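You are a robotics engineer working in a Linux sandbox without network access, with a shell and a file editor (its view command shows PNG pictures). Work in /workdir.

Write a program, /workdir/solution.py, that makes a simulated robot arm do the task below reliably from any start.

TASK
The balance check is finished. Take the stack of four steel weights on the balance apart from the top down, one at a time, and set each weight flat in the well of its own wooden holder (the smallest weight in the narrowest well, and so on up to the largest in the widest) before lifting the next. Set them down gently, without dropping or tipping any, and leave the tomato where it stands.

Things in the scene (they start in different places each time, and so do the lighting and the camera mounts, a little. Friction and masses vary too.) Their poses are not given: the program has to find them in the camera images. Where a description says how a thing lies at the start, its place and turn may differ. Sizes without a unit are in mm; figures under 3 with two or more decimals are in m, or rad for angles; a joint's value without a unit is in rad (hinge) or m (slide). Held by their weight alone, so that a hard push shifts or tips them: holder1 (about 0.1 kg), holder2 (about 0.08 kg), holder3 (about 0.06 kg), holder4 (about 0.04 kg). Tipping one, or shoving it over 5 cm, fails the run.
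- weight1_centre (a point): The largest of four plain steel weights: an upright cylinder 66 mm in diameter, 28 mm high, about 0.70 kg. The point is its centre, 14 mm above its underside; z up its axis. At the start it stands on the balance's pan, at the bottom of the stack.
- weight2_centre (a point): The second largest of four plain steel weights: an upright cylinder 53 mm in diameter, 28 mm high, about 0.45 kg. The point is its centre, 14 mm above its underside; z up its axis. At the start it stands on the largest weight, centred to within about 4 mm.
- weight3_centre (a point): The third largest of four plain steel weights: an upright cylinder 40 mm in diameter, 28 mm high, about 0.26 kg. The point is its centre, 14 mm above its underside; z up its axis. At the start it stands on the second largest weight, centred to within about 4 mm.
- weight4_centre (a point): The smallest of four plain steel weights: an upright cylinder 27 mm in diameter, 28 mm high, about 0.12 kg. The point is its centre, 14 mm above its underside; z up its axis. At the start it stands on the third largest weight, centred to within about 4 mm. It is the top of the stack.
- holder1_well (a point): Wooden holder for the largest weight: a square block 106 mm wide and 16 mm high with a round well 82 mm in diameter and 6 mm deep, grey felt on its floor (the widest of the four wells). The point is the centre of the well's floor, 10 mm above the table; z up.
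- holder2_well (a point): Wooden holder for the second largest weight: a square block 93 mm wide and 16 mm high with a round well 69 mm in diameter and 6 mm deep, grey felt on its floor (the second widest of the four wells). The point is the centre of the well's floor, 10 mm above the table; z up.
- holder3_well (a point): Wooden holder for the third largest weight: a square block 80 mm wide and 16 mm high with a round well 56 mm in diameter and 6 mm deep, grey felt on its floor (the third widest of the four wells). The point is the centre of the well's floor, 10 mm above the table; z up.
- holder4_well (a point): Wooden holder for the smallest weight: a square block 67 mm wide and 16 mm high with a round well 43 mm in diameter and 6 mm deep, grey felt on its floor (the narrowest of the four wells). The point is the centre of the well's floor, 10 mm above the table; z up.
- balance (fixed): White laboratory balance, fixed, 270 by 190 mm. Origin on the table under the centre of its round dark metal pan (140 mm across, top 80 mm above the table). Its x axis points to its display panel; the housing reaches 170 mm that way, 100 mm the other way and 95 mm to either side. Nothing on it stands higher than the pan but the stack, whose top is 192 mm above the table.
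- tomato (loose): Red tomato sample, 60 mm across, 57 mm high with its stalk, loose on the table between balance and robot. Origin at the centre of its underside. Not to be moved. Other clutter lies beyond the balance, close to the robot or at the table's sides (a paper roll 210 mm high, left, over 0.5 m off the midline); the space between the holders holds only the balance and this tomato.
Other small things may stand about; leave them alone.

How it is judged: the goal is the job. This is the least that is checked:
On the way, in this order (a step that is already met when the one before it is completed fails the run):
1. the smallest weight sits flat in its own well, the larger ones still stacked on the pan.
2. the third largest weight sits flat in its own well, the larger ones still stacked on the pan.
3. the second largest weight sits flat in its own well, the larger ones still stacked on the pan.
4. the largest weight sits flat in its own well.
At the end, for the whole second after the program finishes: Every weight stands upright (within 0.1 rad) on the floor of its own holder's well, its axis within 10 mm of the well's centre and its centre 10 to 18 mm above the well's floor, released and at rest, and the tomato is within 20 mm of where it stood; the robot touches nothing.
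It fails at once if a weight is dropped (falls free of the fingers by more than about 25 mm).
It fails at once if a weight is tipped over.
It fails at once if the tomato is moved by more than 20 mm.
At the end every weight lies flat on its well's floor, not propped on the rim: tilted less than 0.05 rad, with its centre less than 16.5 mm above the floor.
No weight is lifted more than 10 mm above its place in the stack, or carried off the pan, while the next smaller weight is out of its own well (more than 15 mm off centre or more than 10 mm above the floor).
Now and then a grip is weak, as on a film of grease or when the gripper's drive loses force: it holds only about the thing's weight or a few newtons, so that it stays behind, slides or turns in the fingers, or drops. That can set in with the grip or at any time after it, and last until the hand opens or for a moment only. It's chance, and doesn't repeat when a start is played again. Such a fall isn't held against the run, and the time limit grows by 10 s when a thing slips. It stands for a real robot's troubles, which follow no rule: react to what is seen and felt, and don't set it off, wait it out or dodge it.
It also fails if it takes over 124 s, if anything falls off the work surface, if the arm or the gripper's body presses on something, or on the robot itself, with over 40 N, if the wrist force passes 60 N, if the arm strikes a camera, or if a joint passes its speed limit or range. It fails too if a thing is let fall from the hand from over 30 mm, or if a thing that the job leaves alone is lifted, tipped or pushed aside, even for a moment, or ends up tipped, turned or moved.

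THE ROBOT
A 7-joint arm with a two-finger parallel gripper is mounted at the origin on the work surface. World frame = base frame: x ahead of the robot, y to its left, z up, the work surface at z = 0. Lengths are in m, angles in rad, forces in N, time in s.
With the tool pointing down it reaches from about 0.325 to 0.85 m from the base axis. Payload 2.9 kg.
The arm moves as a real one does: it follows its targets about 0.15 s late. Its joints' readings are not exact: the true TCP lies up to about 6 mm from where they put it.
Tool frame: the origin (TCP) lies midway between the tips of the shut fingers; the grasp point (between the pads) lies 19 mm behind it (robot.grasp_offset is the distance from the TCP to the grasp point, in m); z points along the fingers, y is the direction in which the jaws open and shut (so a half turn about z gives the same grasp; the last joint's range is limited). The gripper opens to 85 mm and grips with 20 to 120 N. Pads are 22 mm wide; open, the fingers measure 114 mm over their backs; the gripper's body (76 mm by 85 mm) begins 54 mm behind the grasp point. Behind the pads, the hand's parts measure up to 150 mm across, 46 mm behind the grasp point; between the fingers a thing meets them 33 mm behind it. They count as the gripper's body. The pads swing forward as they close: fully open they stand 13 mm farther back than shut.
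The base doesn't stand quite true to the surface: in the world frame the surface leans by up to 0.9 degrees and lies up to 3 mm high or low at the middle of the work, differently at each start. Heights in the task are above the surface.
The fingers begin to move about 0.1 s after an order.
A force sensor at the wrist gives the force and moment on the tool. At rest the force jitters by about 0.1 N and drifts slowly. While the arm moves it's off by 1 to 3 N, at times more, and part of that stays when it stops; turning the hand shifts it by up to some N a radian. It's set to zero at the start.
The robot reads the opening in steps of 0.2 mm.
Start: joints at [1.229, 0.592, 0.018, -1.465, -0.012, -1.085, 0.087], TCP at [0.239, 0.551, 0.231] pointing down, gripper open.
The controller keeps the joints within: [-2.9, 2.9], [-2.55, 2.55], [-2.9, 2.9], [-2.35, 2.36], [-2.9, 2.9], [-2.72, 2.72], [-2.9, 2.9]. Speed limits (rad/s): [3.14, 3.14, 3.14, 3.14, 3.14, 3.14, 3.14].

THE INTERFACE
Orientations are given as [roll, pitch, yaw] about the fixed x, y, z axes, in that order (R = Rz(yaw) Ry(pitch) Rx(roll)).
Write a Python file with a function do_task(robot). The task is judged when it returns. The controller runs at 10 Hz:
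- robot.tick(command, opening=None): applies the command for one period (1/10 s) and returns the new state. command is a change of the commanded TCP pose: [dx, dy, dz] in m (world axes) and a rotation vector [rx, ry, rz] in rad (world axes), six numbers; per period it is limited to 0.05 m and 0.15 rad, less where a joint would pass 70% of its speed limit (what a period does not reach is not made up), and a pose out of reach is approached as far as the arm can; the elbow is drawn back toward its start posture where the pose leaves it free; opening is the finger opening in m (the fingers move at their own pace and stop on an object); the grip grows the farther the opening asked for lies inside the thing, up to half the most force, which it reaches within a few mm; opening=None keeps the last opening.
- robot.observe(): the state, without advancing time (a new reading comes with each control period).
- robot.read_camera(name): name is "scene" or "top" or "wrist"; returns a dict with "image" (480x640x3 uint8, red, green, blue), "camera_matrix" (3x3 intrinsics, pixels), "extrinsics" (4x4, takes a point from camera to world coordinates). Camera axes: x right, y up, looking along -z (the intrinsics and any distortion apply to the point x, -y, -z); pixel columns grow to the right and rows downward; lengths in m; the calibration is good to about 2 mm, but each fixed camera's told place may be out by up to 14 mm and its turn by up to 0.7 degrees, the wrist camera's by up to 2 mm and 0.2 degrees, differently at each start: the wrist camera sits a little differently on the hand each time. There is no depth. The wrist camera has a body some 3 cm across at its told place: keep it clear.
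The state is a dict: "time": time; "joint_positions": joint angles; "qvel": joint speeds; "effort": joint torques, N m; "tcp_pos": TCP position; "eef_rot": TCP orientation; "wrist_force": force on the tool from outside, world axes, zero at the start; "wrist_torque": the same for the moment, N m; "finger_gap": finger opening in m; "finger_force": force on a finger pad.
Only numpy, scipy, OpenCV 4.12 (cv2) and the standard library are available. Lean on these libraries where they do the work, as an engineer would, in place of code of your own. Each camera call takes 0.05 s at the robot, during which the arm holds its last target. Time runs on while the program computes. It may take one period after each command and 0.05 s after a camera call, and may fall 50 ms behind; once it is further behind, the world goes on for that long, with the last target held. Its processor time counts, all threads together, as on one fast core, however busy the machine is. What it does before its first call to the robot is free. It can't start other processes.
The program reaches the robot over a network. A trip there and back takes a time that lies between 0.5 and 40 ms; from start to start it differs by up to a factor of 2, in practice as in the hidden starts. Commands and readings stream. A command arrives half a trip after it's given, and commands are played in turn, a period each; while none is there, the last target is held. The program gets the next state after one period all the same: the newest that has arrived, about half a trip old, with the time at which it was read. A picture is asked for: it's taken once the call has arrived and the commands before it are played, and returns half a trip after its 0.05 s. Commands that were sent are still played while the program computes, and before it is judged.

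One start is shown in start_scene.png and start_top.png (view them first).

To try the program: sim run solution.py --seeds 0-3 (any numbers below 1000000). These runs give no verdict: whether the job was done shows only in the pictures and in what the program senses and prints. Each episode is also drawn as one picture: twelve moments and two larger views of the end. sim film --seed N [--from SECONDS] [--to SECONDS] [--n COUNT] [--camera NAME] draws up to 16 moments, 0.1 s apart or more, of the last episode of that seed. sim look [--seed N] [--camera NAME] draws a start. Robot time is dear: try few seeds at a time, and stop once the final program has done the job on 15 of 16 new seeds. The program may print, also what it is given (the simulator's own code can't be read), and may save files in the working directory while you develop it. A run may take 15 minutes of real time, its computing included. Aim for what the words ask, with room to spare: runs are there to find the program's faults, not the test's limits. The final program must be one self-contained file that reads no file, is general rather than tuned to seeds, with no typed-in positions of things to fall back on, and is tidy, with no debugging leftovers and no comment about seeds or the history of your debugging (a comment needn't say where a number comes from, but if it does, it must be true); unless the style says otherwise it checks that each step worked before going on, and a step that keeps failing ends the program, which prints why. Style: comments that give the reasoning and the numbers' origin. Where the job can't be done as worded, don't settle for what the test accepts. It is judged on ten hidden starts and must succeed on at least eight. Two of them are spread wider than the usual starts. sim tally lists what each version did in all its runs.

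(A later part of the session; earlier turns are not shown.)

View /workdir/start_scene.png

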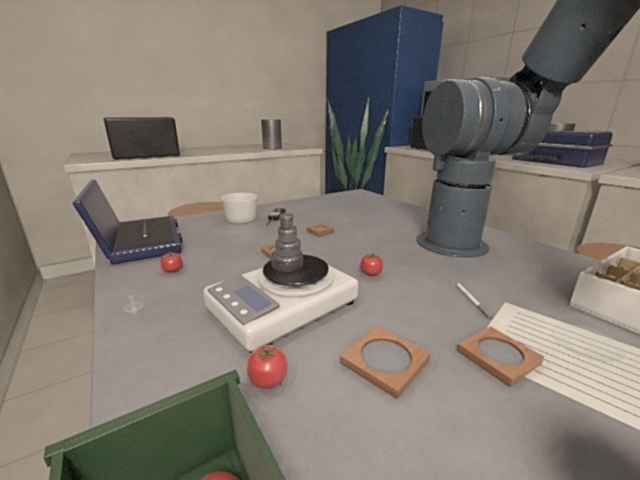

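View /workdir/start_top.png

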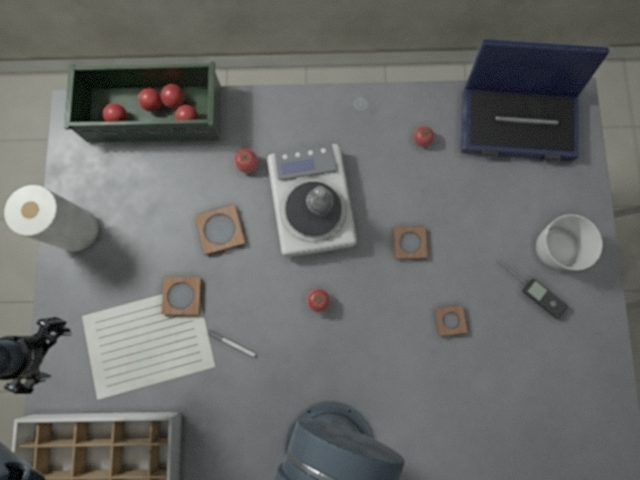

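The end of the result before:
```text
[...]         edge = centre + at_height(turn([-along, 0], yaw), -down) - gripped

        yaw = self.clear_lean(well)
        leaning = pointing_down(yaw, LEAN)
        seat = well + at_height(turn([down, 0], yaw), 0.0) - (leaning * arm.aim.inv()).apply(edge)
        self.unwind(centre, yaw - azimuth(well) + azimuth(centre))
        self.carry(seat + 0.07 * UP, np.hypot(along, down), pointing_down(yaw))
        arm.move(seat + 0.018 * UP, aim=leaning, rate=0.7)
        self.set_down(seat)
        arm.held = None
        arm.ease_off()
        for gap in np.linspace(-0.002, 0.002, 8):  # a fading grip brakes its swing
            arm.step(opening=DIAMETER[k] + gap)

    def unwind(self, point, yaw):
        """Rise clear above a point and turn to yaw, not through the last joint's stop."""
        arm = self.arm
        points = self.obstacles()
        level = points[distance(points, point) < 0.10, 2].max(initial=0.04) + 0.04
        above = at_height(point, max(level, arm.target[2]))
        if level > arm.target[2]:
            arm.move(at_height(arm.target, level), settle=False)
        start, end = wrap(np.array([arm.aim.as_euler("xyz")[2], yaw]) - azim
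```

```bash
cd /workdir; python3 sa.py 99411 45 6 m1.png; python3 sh.py 99411 7 8 12; python3 -c "
import cv2,numpy as np
cv2.imwrite('m.png',np.vstack([cv2.imread(f) for f in('m1.png','m.png')]))"; python3 lg.py 99411 21 24 29.5 36.5;  python3 - <<'E'
import pickle,numpy as np
np.set_printoptions(precision=1,suppress=True)
L,S,C=pickle.load(open('/workdir/d/r_99411.pkl','rb'))
for n,i,a,kw,o in C:
    if i<13: print(n,i,None if o is None else o*1e3,S[i][1]['tcp_pos']*1e3)
E
```

View /workdir/m.png

```text
21.0 [ 323.4 -295.9   32.5] [-3.6  2.2  2.0] [-0.2  0.8 -0.9] 17 24.9 59
21.1 [ 323.2 -296.6   30.5] [-4.0  1.4  0.6] [-1.2  0.6 -1.4] 17 24.9 59
21.2 [ 324.7 -298.0   29.9] [-2.5  0.0  0.7] [-0.2 -0.1 -1.2] 17 24.9 59
21.3 [ 325.7 -298.1   29.6] [-1.4 -0.1  1.2] [-0.5  0.5 -0.6] 17 24.9 59
21.4 [ 326.3 -298.1   29.1] [-0.9 -0.1  1.5] [-0.3  0.5 -1.0] 17 24.9 59
21.5 [ 326.5 -298.1   28.3] [-0.6 -0.0  1.6] [-0.2  0.2 -1.2] 17 24.9 59
21.6 [ 326.6 -298.1   27.4] [-0.6 -0.0  1.5] [-0.3 -0.1 -0.7] 17 24.9 59
21.7 [ 326.6 -298.1   26.6] [-0.5 -0.1  1.5] [-0.4 -0.0 -1.4] 17 24.9 59
21.8 [ 326.6 -298.1   25.8] [-0.5 -0.1  1.5] [-0.2  0.0 -0.9] 17 24.9 59
21.9 [ 326.7 -298.2   25.0] [-0.5 -0.1  1.5] [ 0.1  0.1 -0.6] 17 24.9 59
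22.0 [ 326.7 -298.2   24.2] [-0.5 -0.1  1.5] [-0.1  0.2 -1.2] 17 24.9 59
22.1 [ 326.7 -298.2   23.4] [-0.5 -0.1  1.5] [-0.0  0.4 -1.2] 17 24.9 59
22.2 [ 326.7 -298.2   22.6] [-0.5 -0.1  1.5] [-0.1  0.4 -1.1] 17 24.9 59
22.3 [ 326.7 -298.2   21.8] [-0.5 -0.1  1.5] [-0.5  0.1 -1.0] 17 24.9 59
22.4 [ 326.7 -298.2   21.0] [-0.5 -0.1  1.5] [-0.1  0.6 -1.1] 17 24.9 59
22.5 [ 326.7 -298.3   20.6] [-0.5 -0.3  1.9] [-0.3  2.3 11.1] 17 24.9 60
22.6 [ 326.7 -298.3   20.6] [-0.5 -0.3 -0.5] [-0.7  5.6 24.9] 31 24.9 62
22.7 [ 326.4 -298.2   19.8] [-0.7 -0.1 -1.3] [-0.5  0.4 -0.7] 31 30.7 0
22.8 [ 326.8 -298.6   20.4] [-0.3 -0.5 -2.7] [ 0.4 -0.0  0.2] 31 31.0 0
22.9 [ 326.4 -298.7   20.4] [-0.8 -0.6 -5.6] [0.3 0.4 0.5] 31 31.0 0
23.0 [ 326.8 -299.4   21.0] [-0.3 -1.3 -5.1] [ 0.4 -0.1  0.2] 31 31.0 0
23.1 [ 326.1 -298.4   23.0] [-1.1 -0.3 -3.1] [-0.5  0.4  0.3] 31 31.0 0
23.2 [ 326.5 -298.5   24.7] [-0.6 -0.5 -2.8] [-0.1  0.8  0.3] 47 31.0 0
23.3 [ 326.6 -298.3   26.3] [-0.6 -0.3 -5.7] [ 0.1 -0.1  0.3] 47 41.7 0
23.4 [ 326.2 -298.0   29.4] [ -0.9   0.1 -11.5] [-0.3  0.9 -0.4] 47 46.8 0
23.5 [ 326.1 -297.5   36.0] [ -1.1   0.5 -15.2] [ 0.3  1.0 -0.7] 47 46.8 0
23.6 [ 326.8 -297.4   46.0] [ -0.4   0.6 -14.2] [ 0.3 -0.7 -1.5] 47 46.8 0
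23.7 [ 327.7 -297.7   56.3] [ 0.5  0.3 -8.3] [-0.1 -0.3  0.5] 47 46.8 0
23.8 [ 328.1 -298.5   63.6] [ 0.9 -0.4 -2.5] [-0.2  0.5  1.0] 47 46.8 0
23.9 [ 327.7 -298.3   66.3] [ 0.6 -0.2 -2.5] [0.1 0.7 0.4] 85 46.8 0
29.6 [575.2  40.9 149.8] [ 0.3 -0.1  4.4] [-0.5  0.6 -0.0] 62 62.0 0
29.7 [574.9  40.9 147.3] [-0.0 -0.2  1.8] [-0.4 -0.2 -0.2] 62 62.0 0
29.8 [574.4  40.8 145.7] [-0.5 -0.2  0.3] [-0.1  0.2  0.1] 62 62.0 0
29.9 [574.5  40.8 145.7] [-0.4 -0.2  0.2] [-0.0  0.3  0.3] 30 62.0 0
30.0 [574.5  40.8 145.6] [-0.4 -0.2  0.1] [ 0.1  0.1 -0.1] 30 51.2 0
30.1 [574.8  40.8 146.1] [-0.1 -0.2  0.6] [-2.9  0.3 -0.5] 30 38.1 61
30.2 [574.8  40.9 146.0] [-0.0 -0.1  0.5] [0.1 1.9 6.3] 30 38.1 61
30.3 [574.8  40.9 146.0] [-0.0 -0.1 -0.5] [-0.1  1.2  6.3] 30 38.1 61
30.4 [574.8  40.9 146.0] [-0.0 -0.1 -2.5] [-0.2  1.1  6.7] 30 38.1 61
30.5 [574.8  40.9 146.0] [-0.0 -0.1 -6.5] [-0.3  0.9  6.8] 30 38.1 61
30.6 [574.8  40.9 146.0] [ -0.0  -0.1 -11.5] [-0.1  1.2  6.9] 30 38.1 61
30.7 [572.6  40.8 146.1] [ -2.3  -0.2 -15.3] [ 0.4 -0.2 -3.5] 30 38.1 60
30.8 [568.8  41.1 150.4] [ -6.1   0.1 -14.1] [-1.4  0.6 -3.5] 30 38.1 60
30.9 [572.0  40.8 158.3] [-2.9 -0.2 -7.2] [ 0.9  0.5 -3.8] 30 38.1 60
31.0 [574.1  40.6 163.7] [-0.7 -0.4 -1.8] [-0.1 -0.0 -2.6] 30 38.1 60
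31.1 [574.2  40.5 165.1] [-0.7 -0.5 -0.3] [-0.2  0.3 -2.3] 30 38.1 60
31.2 [574.0  40.4 165.3] [-0.3 -3.2 -0.2] [ 0.0  0.2 -2.5] 30 38.1 60
31.3 [574.0  40.4 165.2] [  1.3 -11.1  -0.2] [-0.1  0.3 -2.4] 30 38.1 60
31.4 [573.8  42.4 165.3] [  4.2 -24.8  -0.1] [-0.3 -2.4 -2.5] 30 38.1 60
31.5 [573.2  56.1 166.7] [  7.9 -32.1   1.2] [-0.3 -0.4 -2.5] 30 38.1 60
31.6 [571.4  76.5 168.4] [ 10.7 -35.2   3.5] [ 1.6 -0.8 -1.4] 30 38.1 60
31.7 [566.2  99.0 168.4] [ 10.2 -36.0   5.1] [ 1.6 -0.4 -2.3] 30 38.1 60
31.8 [560.5 122.3 167.7] [  9.3 -36.0   7.8] [ 0.6  0.8 -3.0] 30 38.1 60
31.9 [555.2 145.1 167.9] [  8.6 -36.2  12.4] [-0.1 -1.3 -3.8] 30 38.1 60
32.0 [550.8 168.4 167.3] [  8.9 -36.0  16.9] [ 0.8  0.4 -1.2] 30 38.1 60
32.1 [543.7 191.2 162.2] [  6.4 -36.1  16.9] [ 1.4 -0.3 -0.7] 30 39.0 23
32.2 [536.5 212.7 155.4] [  3.7 -37.7  15.2] [-0.4 -1.1 -2.4] 30 37.3 63
32.3 [532.3 235.7 150.2] [  4.2 -37.7  15.2] [-0.7 -0.7 -3.6] 30 37.3 63
32.4 [527.8 258.7 145.1] [  4.4 -37.8  15.3] [ 0.1  0.3 -2.7] 30 37.3 63
32.5 [523.3 281.6 140.0] [  4.5 -37.8  15.3] [-0.5  0.7 -2.9] 30 37.3 63
32.6 [519.3 304.9 134.9] [  5.1 -37.6  15.3] [-0.9  1.8 -2.0] 30 37.3 63
32.7 [515.7 328.6 129.7] [  5.7 -34.3  17.3] [-0.8  1.3 -3.7] 30 37.3 63
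32.8 [512.0 351.1 123.6] [  5.1 -27.1  22.7] [ 0.4  0.9 -1.8] 30 37.3 63
32.9 [507.2 368.6 114.6] [  1.8 -17.3  31.4] [-1.1  1.4 -1.4] 30 37.3 63
33.0 [505.7 381.1  98.6] [ 0.8 -7.4 34.6] [-0.5  2.2 -1.1] 30 37.3 63
33.1 [504.3 386.0  76.6] [-0.6 -2.5 28.7] [ 0.0  1.1 -3.0] 30 37.3 63
33.2 [504.7 387.5  57.0] [-0.2 -1.0 17.1] [-0.6  1.0 -2.8] 30 37.3 63
33.3 [505.7 388.1  44.4] [ 0.8 -0.4  7.2] [-0.2  0.2 -3.8] 30 37.3 63
33.4 [506.7 389.5  39.9] [1.8 1.0 2.7] [-0.3  0.8 -3.0] 30 37.3 63
33.5 [506.8 389.4  39.4] [1.9 0.9 2.1] [ 0.1  0.1 -2.5] 30 37.3 63
33.6 [505.7 388.8  38.5] [0.8 0.3 1.2] [-0.3  0.4 -3.4] 30 37.3 63
33.7 [505.3 388.8  38.3] [0.4 0.3 1.0] [ 0.2  0.2 -2.8] 30 37.3 63
33.8 [505.0 388.7  38.0] [0.1 0.1 0.7] [-0.1  0.1 -2.5] 30 37.3 63
34.0 [504.6 388.6  37.8] [-0.3  0.2  0.8] [ 0.4  0.2 -2.8] 30 37.3 63
34.1 [504.6 388.7  37.7] [-0.4  0.4  1.6] [ 0.1  0.2 -2.7] 30 37.3 63
34.2 [504.6 388.9  37.6] [-0.4  0.8  2.9] [ 0.2  0.3 -2.3] 30 37.3 63
34.3 [504.9 389.2  37.3] [-0.2  1.4  4.0] [ 0.2  0.5 -1.7] 30 37.3 63
34.4 [504.4 388.9  35.1] [-0.7  1.2  2.8] [-0.2  0.3 -2.5] 30 37.3 63
34.5 [503.7 388.6  33.1] [-1.4  0.9  1.1] [-0.1  0.2 -2.6] 30 37.3 63
34.6 [503.6 388.5  32.2] [-1.5  0.9  1.0] [-0.1 -0.2 -2.7] 30 37.3 63
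34.7 [503.8 388.8  32.0] [-1.3  1.1  1.5] [ 0.3 -0.0 -2.5] 30 37.3 63
34.8 [503.8 388.9  31.3] [-1.3  1.2  1.7] [ 0.3 -0.1 -2.4] 30 37.3 63
34.9 [503.7 388.9  30.4] [-1.5  1.2  1.6] [-0.1  0.4 -2.1] 30 37.3 63
35.0 [503.6 388.9  29.5] [-1.6  1.3  1.5] [-0.4  0.4 -2.6] 30 37.3 63
35.1 [503.5 389.0  28.7] [-1.6  1.3  1.5] [-0.2 -0.2 -2.8] 30 37.3 63
35.2 [504.0 388.5  27.9] [-1.2  0.8  1.5] [-0.3  0.6 -3.0] 30 37.3 63
35.3 [504.5 387.7  27.2] [-0.6  0.0  1.5] [-0.2 -0.1 -2.5] 30 37.3 63
35.4 [504.7 387.5  26.4] [-0.5 -0.2  1.5] [-0.1  0.5 -2.4] 30 37.3 63
35.5 [504.8 387.3  25.6] [-0.3 -0.4  1.5] [ 0.0  0.0 -2.4] 30 37.3 63
35.6 [504.9 387.2  24.8] [-0.3 -0.5  1.6] [ 0.2  0.4 -2.5] 30 37.3 63
35.7 [504.8 387.4  24.0] [-0.4 -0.3  1.5] [-0.4  0.0 -2.3] 30 37.3 63
35.8 [504.3 388.0  23.0] [-0.8  0.3  1.4] [-0.0  0.3 -2.1] 30 37.3 63
35.9 [504.9 388.0  22.9] [-0.2  0.3  2.1] [-1.7  0.2  6.4] 30 37.3 64
36.0 [505.1 388.0  22.9] [-0.1  0.3 -0.4] [-2.7 -0.2 12.1] 43 37.3 64
36.1 [504.3 387.5  21.7] [-0.8 -0.2 -1.6] [-0.6 -0.7 -0.7] 43 43.2 0
36.2 [505.1 388.1  22.6] [-0.0  0.4 -2.7] [0.5 0.6 0.8] 43 43.4 0
36.3 [504.6 387.7  22.0] [-0.6  0.0 -6.3] [-0.3  0.2 -0.2] 43 43.4 0
36.4 [504.9 388.0  22.4] [-0.2  0.3 -5.9] [-0.0  0.6  0.1] 43 43.4 0
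measure_holder 1 [ 503.6  387.4    9.4 1500.4] [487.4 386.8 116.1]
measure_holder 2 [ 555.8  255.3   11.3 1225.3] [538.4 256.5 120.5]
measure_holder 3 [ 6.9e+02 -2.1e+02  1.2e+01 -6.3e+09] [ 662.8 -212.1  121.4]
measure_holder 4 [ 324.4 -298.     9.5  224.9] [ 299.3 -291.   120. ]
measure_pan 5 [584.2  52.1  79.2] [562.   51.7 242.2]
measure_weight 5 [573.1  40.9 189.4] [562.   51.7 242.2]
measure_weight 6 [572.4  41.7 209.4] [573.8  40.8 194.4]
measure_weight 6 [572.3  41.7 209.3] [573.8  40.8 194.4]
measure_weight 6 [572.2  41.7 209. ] [573.8  40.8 194.4]
measure_weight 7 [ 323.7 -297.    54.3] [ 325.3 -297.1   39.4]
measure_weight 7 [ 323.7 -297.    54.2] [ 325.3 -297.1   39.4]
measure_weight 7 [ 323.5 -297.    54. ] [ 325.3 -297.1   39.4]
measure_holder 8 [ 324.3 -297.8    9.4  229.7] [ 305.3 -297.8  119.6]
measure_weight 8 [ 327.2 -297.6   35.4] [ 305.3 -297.8  119.6]
measure_pan 9 [584.5  51.9  79.5] [553.3  40.5 213.2]
measure_weight 9 [574.5  40.4 164.7] [553.3  40.5 213.2]
measure_weight 10 [573.   40.9 182.9] [574.   40.5 165.1]
measure_weight 10 [573.1  40.9 183. ] [574.   40.5 165.1]
measure_weight 10 None [574.   40.5 165.1]
measure_weight 11 [504.5 389.   50.3] [504.8 388.6  37.9]
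measure_weight 11 [504.5 389.   50.3] [504.8 388.6  37.9]
measure_weight 11 [504.1 389.   49.7] [504.8 388.6  37.9]
measure_holder 12 [ 503.6  387.2    9.7 1499.8] [483.9 387.9 119.5]
measure_weight 12 [504.8 389.1  35.7] [483.9 387.9 119.5]
```

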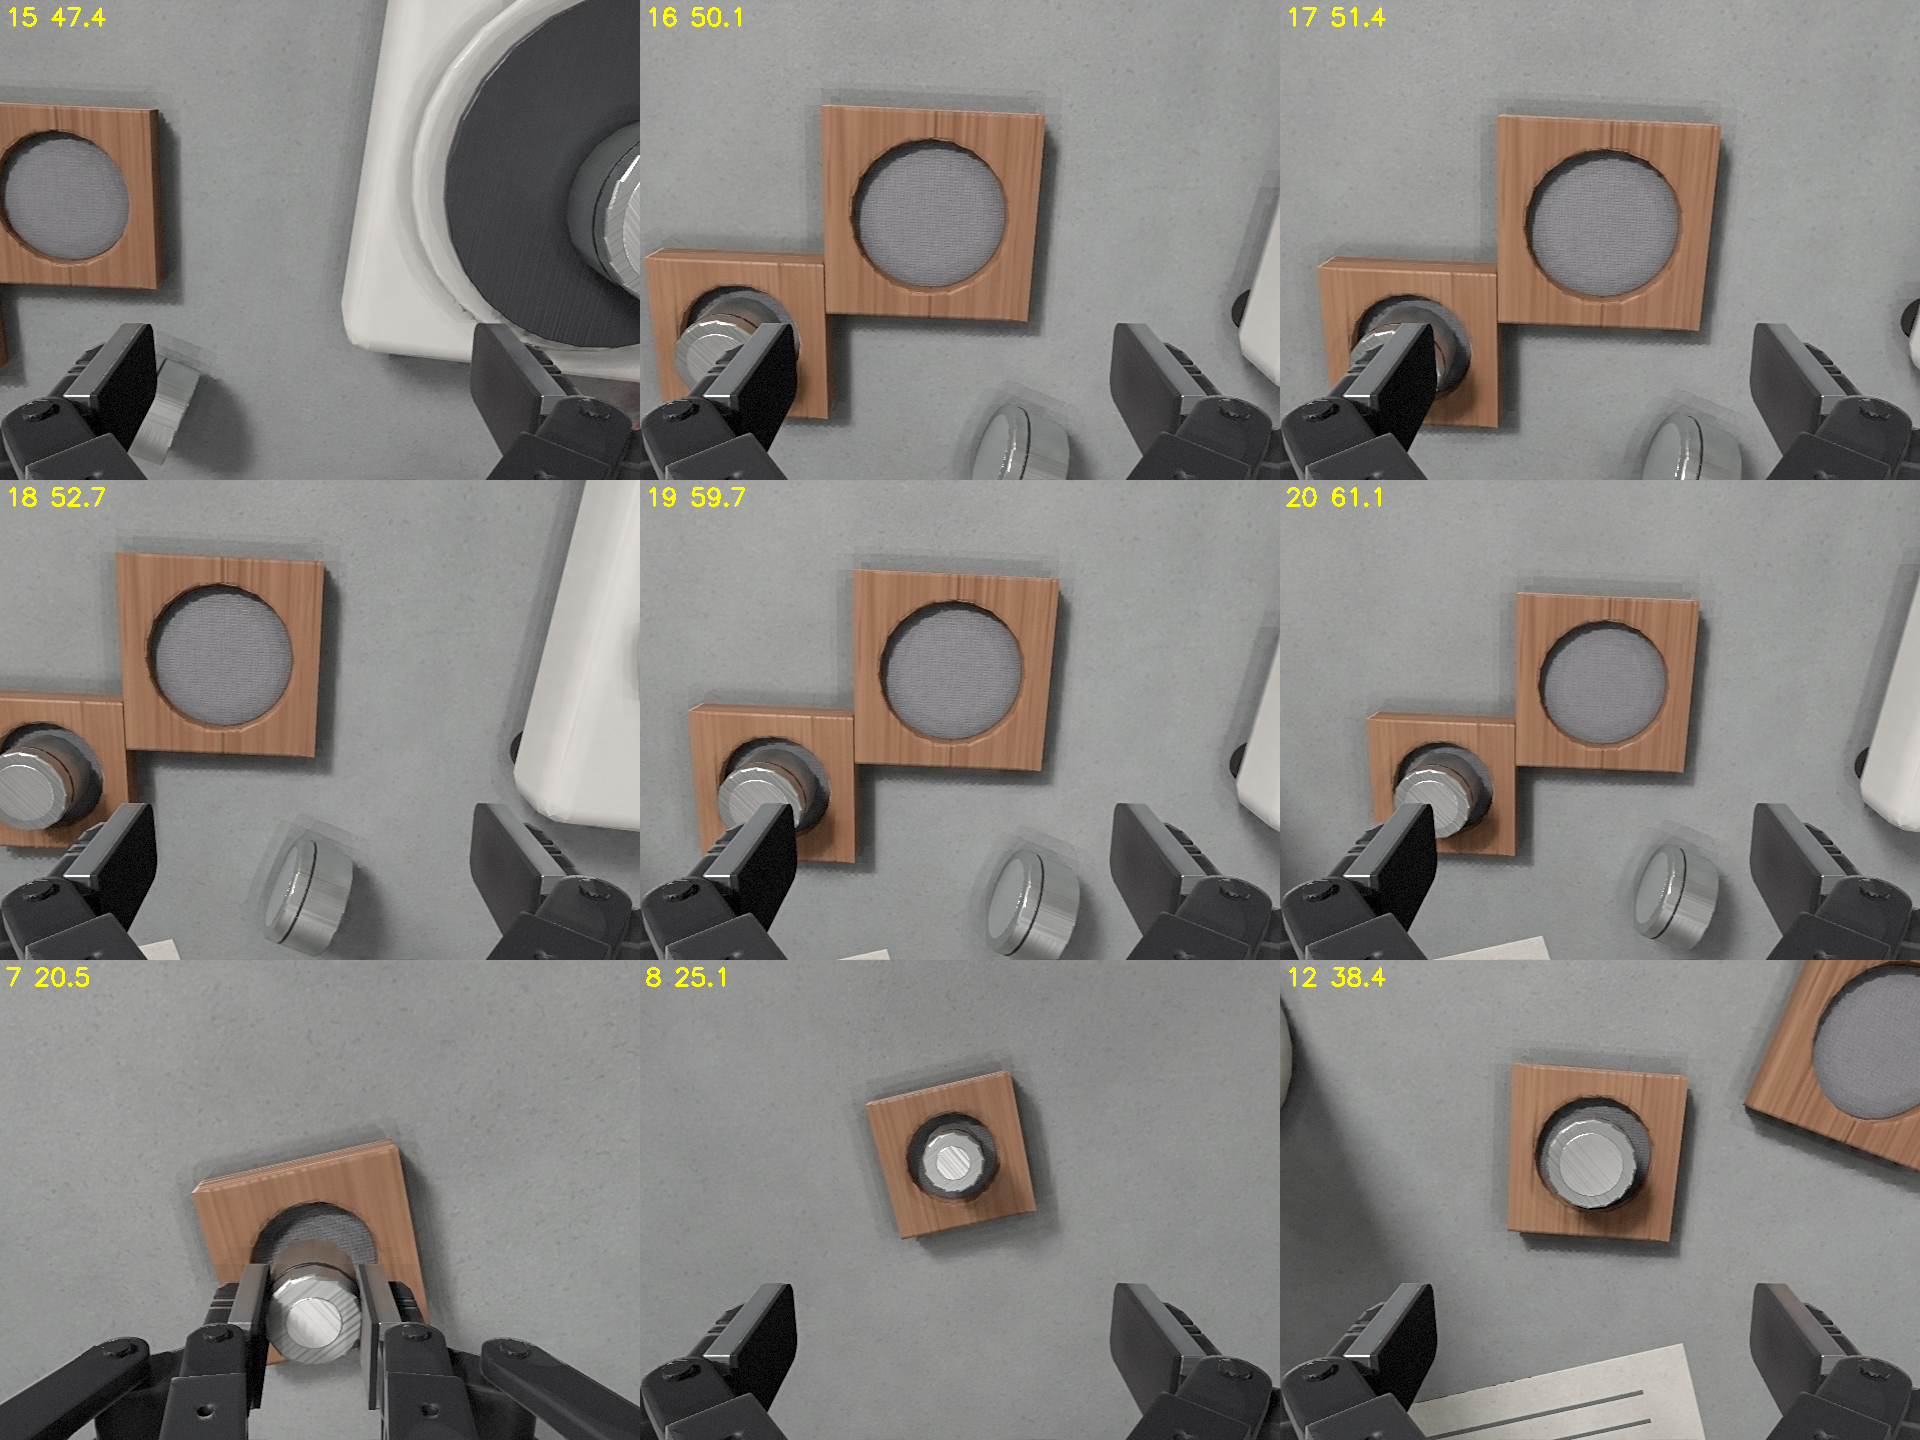

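```bash
cd /workdir; python3 - <<'E'
from ed import *
rep('''    fit = least_squares(lambda p: residuals(p) / 0.0004, start, loss="cauchy",
                        x_scale="jac", ftol=1e-4, max_nfev=25)
    return fit.x,''','''    fit = least_squares(lambda change: residuals(start + change) / 0.0004, np.zeros(len(start)),
                        loss="cauchy", x_scale=0.002, ftol=1e-4, max_nfev=30)
    return start + fit.x,''')
rep("at the working distance.\n","at the working distance.\n    Solving for the change keeps the solver's first steps to a few millimetres.\n")
rep("ATTEMPTS = 6","ATTEMPTS = 8  # an upside-down weight takes four, and any grip may prove weak")
rep("hence the 8 mm/s","hence the 6 mm/s");rep("0.012, 0.008, 3)","0.012, 0.006, 3)")
save()
E
python3 - <<'E'
from solution import *
import pickle,glob
np.set_printoptions(precision=2,suppress=True)
L,S,C=pickle.load(open('d/r_99411.pkl','rb'))
for n,i,a,kw,o in C:
    if n=='measure_weight' and i>14:
        p=measure_weight(View(S[i][2]),*a)
        if p: print(i,a[3:],p.lie,round(p.score,2),p.point)
D={}
for f in glob.glob('d/r_*'):
    L,S,C=pickle.load(open(f,'rb'))
    for n,i,a,kw,o in C:
        if o is not None and (n in('measure_pan','measure_holder') or n=='measure_weight' and len(a)==3):
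            p=globals()[n](View(S[i][2]),*a)
            if p is None: print('lost',f,n,i);continue
            if type(p) is Pose:
                if p.score<.58 and p.lie==UPRIGHT: print('low',f,i,round(p.score,2))
                p=p.point
            D.setdefault(n,[]).append(np.abs(p[:3]-o[:3])*1e3)
for n,d in D.items(): print(n,len(d),np.median(d,0),np.max(d,0))
E
```

```text
15 () upright 0.58 [0.58 0.27 0.09]
15 () upside down 0.37 [0.57 0.29 0.04]
15 (True,) upside down 0.4 [0.57 0.29 0.04]
16 (True,) upright 0.45 [0.57 0.3  0.04]
17 (True,) upright 0.43 [0.57 0.31 0.04]
19 (True,) upright 0.42 [0.57 0.31 0.04]
20 () upright 0.48 [0.51 0.38 0.04]
20 () upright 0.45 [0.51 0.39 0.03]
20 (True,) upright 0.49 [0.51 0.38 0.04]
23 () upright 0.62 [0.56 0.28 0.08]
24 () upside down 0.38 [0.58 0.04 0.14]
24 () upside down 0.4 [0.58 0.04 0.14]
27 () upright 0.61 [0.56 0.28 0.08]
28 (True,) upright 0.43 [0.57 0.3  0.04]
29 () upright 0.39 [0.57 0.31 0.04]
29 (True,) upright 0.4 [0.58 0.3  0.04]
30 () upright 0.39 [0.57 0.31 0.04]
30 (True,) upright 0.43 [0.57 0.31 0.04]
31 (True,) upright 0.41 [0.57 0.31 0.04]
32 (True,) upright 0.44 [0.57 0.31 0.04]
33 () upright 0.39 [0.57 0.31 0.04]
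33 (True,) upright 0.42 [0.57 0.3  0.04]
low d/r_90002.pkl 8 0.4
lost d/r_90002.pkl measure_weight 9
low d/r_90002.pkl 15 0.54
low d/r_99411.pkl 14 0.49
low d/r_99411.pkl 15 0.58
low d/r_99411.pkl 20 0.48
low d/r_99411.pkl 20 0.45
low d/r_99411.pkl 29 0.39
low d/r_99411.pkl 30 0.39
low d/r_99411.pkl 33 0.39
measure_holder 118 [0.   0.   0.01] [1.23 1.1  4.84]
measure_pan 56 [0. 0. 0.] [0.   0.   0.01]
measure_weight 218 [0.03 0.01 0.08] [3.97 1.83 3.42]
```

```bash
cd /workdir; python3 - <<'E'
from ed import *
rep('''None if it has none or is another weight."""
''','''None if it has none, or is likely something else."""
        if pose.lie == UPRIGHT and pose.score < CREDIBLE:  # an empty well, for one
            return None
''')
span("# Match scores:","CREDIBLE, C",'''# Match scores. In the pictures tried, false matches to an upright weight at a possible
# height scored up to about 0.5, and most true ones over 0.6.
''')
rep('''        self.aim = Rotation.from_rotvec(share * (self.rotation * self.aim.inv()).as_rotvec()) * self.aim''','''        self.aim = (self.rotation * self.aim.inv())**share * self.aim''')
rep('''        table = min((h.well for h in self.holders), key=lambda w: distance(w, near))[2] - FLOOR_HEIGHT
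''','''        wells = np.array([holder.well for holder in self.holders])
        table = wells[distance(wells, near).argmin(), 2] - FLOOR_HEIGHT
''')
rep("distance([h.well for h in self.holders], near)","distance(wells, near)")
rep('''    wood = (r > WELL_RADIUS[k]) * np.maximum(1 - np.arccos(half / np.maximum(r, half)) * 4 / np.pi, 0)
''','''    inside = 1 - np.arccos(half / np.maximum(r, half)) * 4 / np.pi  # circle's share in the square
    wood = (r > WELL_RADIUS[k]) * np.maximum(inside, 0)
''')
rep('''            room = np.min(cdist(spine, points) - np.interp(back, [0.08, WRIST_LENGTH], [0.05, 0.09]))''','''            room = np.min(cdist(spine, points) - np.linspace([0.05], [0.09], len(back)))''')
rep('''        arm.move(at_height(tips, summit + 0.008 + 0.011 * abs(lean) - tip_setback(opening)), aim=aim,
                 speed=0.12, opening=opening)''','''        # Pause with the tips 8 mm above it; leaning lowers a corner of the 22 mm pads.
        hover = summit + 0.008 + 0.011 * abs(lean) - tip_setback(opening)
        arm.move(at_height(tips, hover), aim=aim, speed=0.12, opening=opening)''')
rep('''        self.report(k, f"is {pose.lie}''','''        self.report(k, f"is {pose.lie}''') 
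rep('''finger gap tells of a lost weight, and a picture confirms each lift and each placing.
''','''pad force and finger gap tell of a weak or lost grip, and pictures check each lift and
each placing. A weakly held weight is put back and gripped again; one that falls is
sought, stood up if need be, and placed before the next is touched.
''')
rep("HOUSING_HEIGHT = 0.060\n","HOUSING_HEIGHT = 0.060  # an estimate: its rounded edge shows at 48 mm\n")
rep("# from the TCP back to the wrist's bend","# TCP to the wrist's bend; estimated, with the joint readings")
save()
E
awk 'length>100' solution.py; grep -n "DBG\|global\|print(" solution.py; python3 -m pyflakes solution.py; wc -l solution.py; sed -n 1,105p solution.py; sim run solution.py --seeds 100-107
```

```text
1097:        print(f"{self.arm.state['time']:.1f} s: the {NAMES[k]} weight {news}.")
1104:        print(f"Stopped: {reason}.")
1106:        print("All four weights are in their wells.")
1106 solution.py
"""Take four stacked steel weights off a balance and set each in its own holder.

The top camera tells roughly where things are (it may be 30 mm out on the table).
Whatever is touched is first measured with the wrist camera, from close by and with
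the hand turned as it will be for the work, so that the errors of the joint readings
and of the camera's mount mostly cancel. The wrist force ends each set-down, the
pad force and finger gap tell of a weak or lost grip, and pictures check each lift and
each placing. A weakly held weight is put back and gripped again; one that falls is
sought, stood up if need be, and placed before the next is touched.

Lengths are in m. Weights and holders are indexed 0..3, smallest first.
"""
from dataclasses import dataclass, replace
from functools import cached_property
from operator import itemgetter

import cv2
import numpy as np
from scipy.ndimage import gaussian_filter1d
from scipy.optimize import least_squares, linear_sum_assignment
from scipy.spatial.distance import cdist
from scipy.spatial.transform import Rotation

cv2.setNumThreads(1)  # the time of all threads is charged, so more gain nothing

# From the task description.
NAMES = ("smallest", "third largest", "second largest", "largest")
DIAMETER = np.array([0.027, 0.040, 0.053, 0.066])
LOAD = 9.81 * np.array([0.12, 0.26, 0.45, 0.70])
HEIGHT = 0.028
WELL_RADIUS = np.array([0.043, 0.056, 0.069, 0.082]) / 2
HOLDER_HALF = np.array([0.067, 0.080, 0.093, 0.106]) / 2
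HOLDER_HEIGHT, FLOOR_HEIGHT, WELL_DEPTH = 0.016, 0.010, 0.006
PAN_RADIUS, PAN_HEIGHT = 0.070, 0.080
HOUSING_HALF = np.array([0.135, 0.095])
HOUSING_SHIFT = 0.035  # from the pan's centre to the housing's: (170 - 100) / 2 mm
TOMATO_RADIUS, TOMATO_HEIGHT = 0.030, 0.057
ROLL_Y, ROLL_HEIGHT = 0.5, 0.210
REACH = (0.325, 0.85)
OPEN = 0.085
PERIOD = 0.1

# Measured in the pictures. A weight's top shows two edges: its chamfered rim and a
# brighter disc in the middle.
RIM_RADIUS = DIAMETER / 2 - 0.0007
DISC_RADIUS = DIAMETER / 2 - 0.0062
BAND_HEIGHT = 0.007  # of the dark band around a weight, above its centre
HOUSING_HEIGHT = 0.060  # an estimate: its rounded edge shows at 48 mm
WRIST_LENGTH = 0.38  # TCP to the wrist's bend; estimated, with the joint readings

# The fingertips stop this far above a weight's underside: the well's 6 mm depth, as
# they overhang its rim, plus 6 mm for errors. That leaves 16 mm between the pads.
TIP_CLEARANCE = 0.012
FIRM_GRIP = 30  # N on a pad: half of what a sound grip reads
LEAST_ROOM = -0.008  # the hand's outline in Job.room is about that generous at the tips
ATTEMPTS = 8  # an upside-down weight takes four, and any grip may prove weak
# To turn a fallen weight over, the hand grips it leaning a little forward and then leans
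# back as far as it can while its body stays above its tips.
GRIP_LEAN, LEAN = np.radians([-15, 60])
UP = np.array([0.0, 0.0, 1.0])


class Failure(Exception):
    """The job cannot go on."""


class Mishap(Exception):
    """An attempt went wrong; the weight must be looked for and gripped afresh."""


UPRIGHT, UPSIDE_DOWN, ON_SIDE = "upright", "upside down", "on its side"
# Match scores. In the pictures tried, false matches to an upright weight at a possible
# height scored up to about 0.5, and most true ones over 0.6.
CREDIBLE, CERTAIN = 0.5, 0.62


@dataclass
class Pose:
    """How a weight rests."""
    point: np.ndarray  # centre of the upper face; on its side, the weight's centre
    lie: str
    score: float  # how well the picture matches, at most about 1
    bearing: float = 0.0  # on its side, the direction in which its top end points


@dataclass
class Holder:
    well: np.ndarray  # centre of the well's floor
    angle: float = 0.0  # the block's turn
    yaw: float = 0.0  # the hand's turn for work at this holder
    surveyed: bool = False  # measured from close by, and not disturbed since


# ---------------------------------------------------------------- geometry

def turn(points, angle):
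    """Rotate 2-D points about the origin."""
    c, s = np.cos(angle), np.sin(angle)
    return np.asarray(points) @ np.array([[c, s], [-s, c]])


def at_height(xy, z):
    """Give point(s) the height z."""
    xy = np.asarray(xy)[..., :2]
    return np.concatenate([xy, np.full(xy.shape[:-1] + (1,), z)], axis=-1)
seed 100: ran (78.91 s, 0.23 s of it while the program computed)
  peaks (forces smoothed over 0.04 s; joint_speed as a share of its limit): {'wrist_N': 14.32, 'joint_speed': 0.27}
  printed:
    17.4 s: the smallest weight was held too weakly.
    20.9 s: the smallest weight is upright, 310.0 mm from its well's centre.
    31.9 s: the smallest weight is upright, 1.5 mm from its well's centre.
    44.7 s: the third largest weight is upright, 0.4 mm from its well's centre.
    50.1 s: the second largest weight was held too weakly.
    53.6 s: the second largest weight is upright, 355.9 mm from its well's centre.
    64.5 s: the second largest weight is upright, 1.1 mm from its well's centre.
    77.5 s: the largest weight is upright, 0.6 mm from its well's centre.
    All four weights are in their wells.
seed 101: ran (65.42 s, 0.23 s of it while the program computed)
  peaks (forces smoothed over 0.04 s; joint_speed as a share of its limit): {'wrist_N': 16.21, 'joint_speed': 0.29}
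  printed:
    23.9 s: the smallest weight is upright, 1.7 mm from its well's centre.
    37.0 s: the third largest weight is upright, 0.8 mm from its well's centre.
    50.8 s: the second largest weight is upright, 2.1 mm from its well's centre.
    64.0 s: the largest weight is upright, 1.6 mm from its well's centre.
    All four weights are in their wells.
seed 102: ran (63.79 s, 0.22 s of it while the program computed)
  peaks (forces smoothed over 0.04 s; joint_speed as a share of its limit): {'wrist_N': 20.27, 'joint_speed': 0.25}
  printed:
    23.6 s: the smallest weight is upright, 1.3 mm from its well's centre.
    36.9 s: the third largest weight is upright, 1.2 mm from its well's centre.
    49.9 s: the second largest weight is upright, 0.5 mm from its well's centre.
    62.4 s: the largest weight is upright, 1.7 mm from its well's centre.
    All four weights are in their wells.
seed 103: ran (65.73 s, 0.24 s of it while the program computed)
  peaks (forces smoothed over 0.04 s; joint_speed as a share of its limit): {'wrist_N': 26.75, 'joint_speed': 0.47}
  printed:
    25.0 s: the smallest weight is upright, 1.4 mm from its well's centre.
    38.9 s: the third largest weight is upright, 0.4 mm from its well's centre.
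    51.9 s: the second largest weight is upright, 1.0 mm from its well's centre.
    64.4 s: the largest weight is upright, 0.8 mm from its well's centre.
    All four weights are in their wells.
seed 104: ran (72.08 s, 0.19 s of it while the program computed)
  peaks (forces smoothed over 0.04 s; joint_speed as a share of its limit): {'wrist_N': 26.56, 'joint_speed': 0.48}
  printed:
    28.1 s: the smallest weight is upright, 1.7 mm from its well's centre.
    42.5 s: the third largest weight is upright, 1.2 mm from its well's centre.
    57.7 s: the second largest weight is upright, 1.2 mm from its well's centre.
    70.7 s: the largest weight is upright, 1.3 mm from its well's centre.
    All four weights are in their wells.
seed 105: ran (69.96 s, 0.23 s of it while the program computed)
  peaks (forces smoothed over 0.04 s; joint_speed as a share of its limit): {'wrist_N': 18.2, 'joint_speed': 0.3}
  printed:
    23.4 s: the smallest weight is upright, 0.8 mm from its well's centre.
    36.0 s: the third largest weight is upright, 1.1 mm from its well's centre.
    41.4 s: the second largest weight slipped out of the fingers.
    45.1 s: the second largest weight is upright, 254.3 mm from its well's centre.
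    55.9 s: the second largest weight is upright, 1.1 mm from its well's centre.
    68.6 s: the largest weight is upright, 0.6 mm from its well's centre.
    All four weights are in their wells.
seed 106: ran (63.28 s, 0.19 s of it while the program computed)
  peaks (forces smoothed over 0.04 s; joint_speed as a share of its limit): {'wrist_N': 15.81, 'joint_speed': 0.29}
  printed:
    23.0 s: the smallest weight is upright, 1.9 mm from its well's centre.
    36.2 s: the third largest weight is upright, 2.2 mm from its well's centre.
    49.1 s: the second largest weight is upright, 2.0 mm from its well's centre.
    61.9 s: the largest weight is upright, 0.8 mm from its well's centre.
    All four weights are in their wells.
seed 107: ran (65.84 s, 0.22 s of it while the program computed)
  peaks (forces smoothed over 0.04 s; joint_speed as a share of its limit): {'wrist_N': 17.04, 'joint_speed': 0.24}
  printed:
    25.9 s: the smallest weight is upright, 1.7 mm from its well's centre.
    38.8 s: the third largest weight is upright, 2.0 mm from its well's centre.
    50.9 s: the second largest weight is upright, 2.5 mm from its well's centre.
    64.5 s: the largest weight is upright, 0.6 mm from its well's centre.
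    All four weights are in their wells.
seed 100 drawn, picture: /workdir/pics/film_36_100.png
seed 101 drawn, picture: /workdir/pics/film_36_101.png
seed 102 drawn, picture: /workdir/pics/film_36_102.png
seed 103 drawn, picture: /workdir/pics/film_36_103.png
seed 104 drawn, picture: /workdir/pics/film_36_104.png
seed 105 drawn, picture: /workdir/pics/film_36_105.png
seed 106 drawn, picture: /workdir/pics/film_36_106.png
seed 107 drawn, picture: /workdir/pics/film_36_107.png
8 run
```

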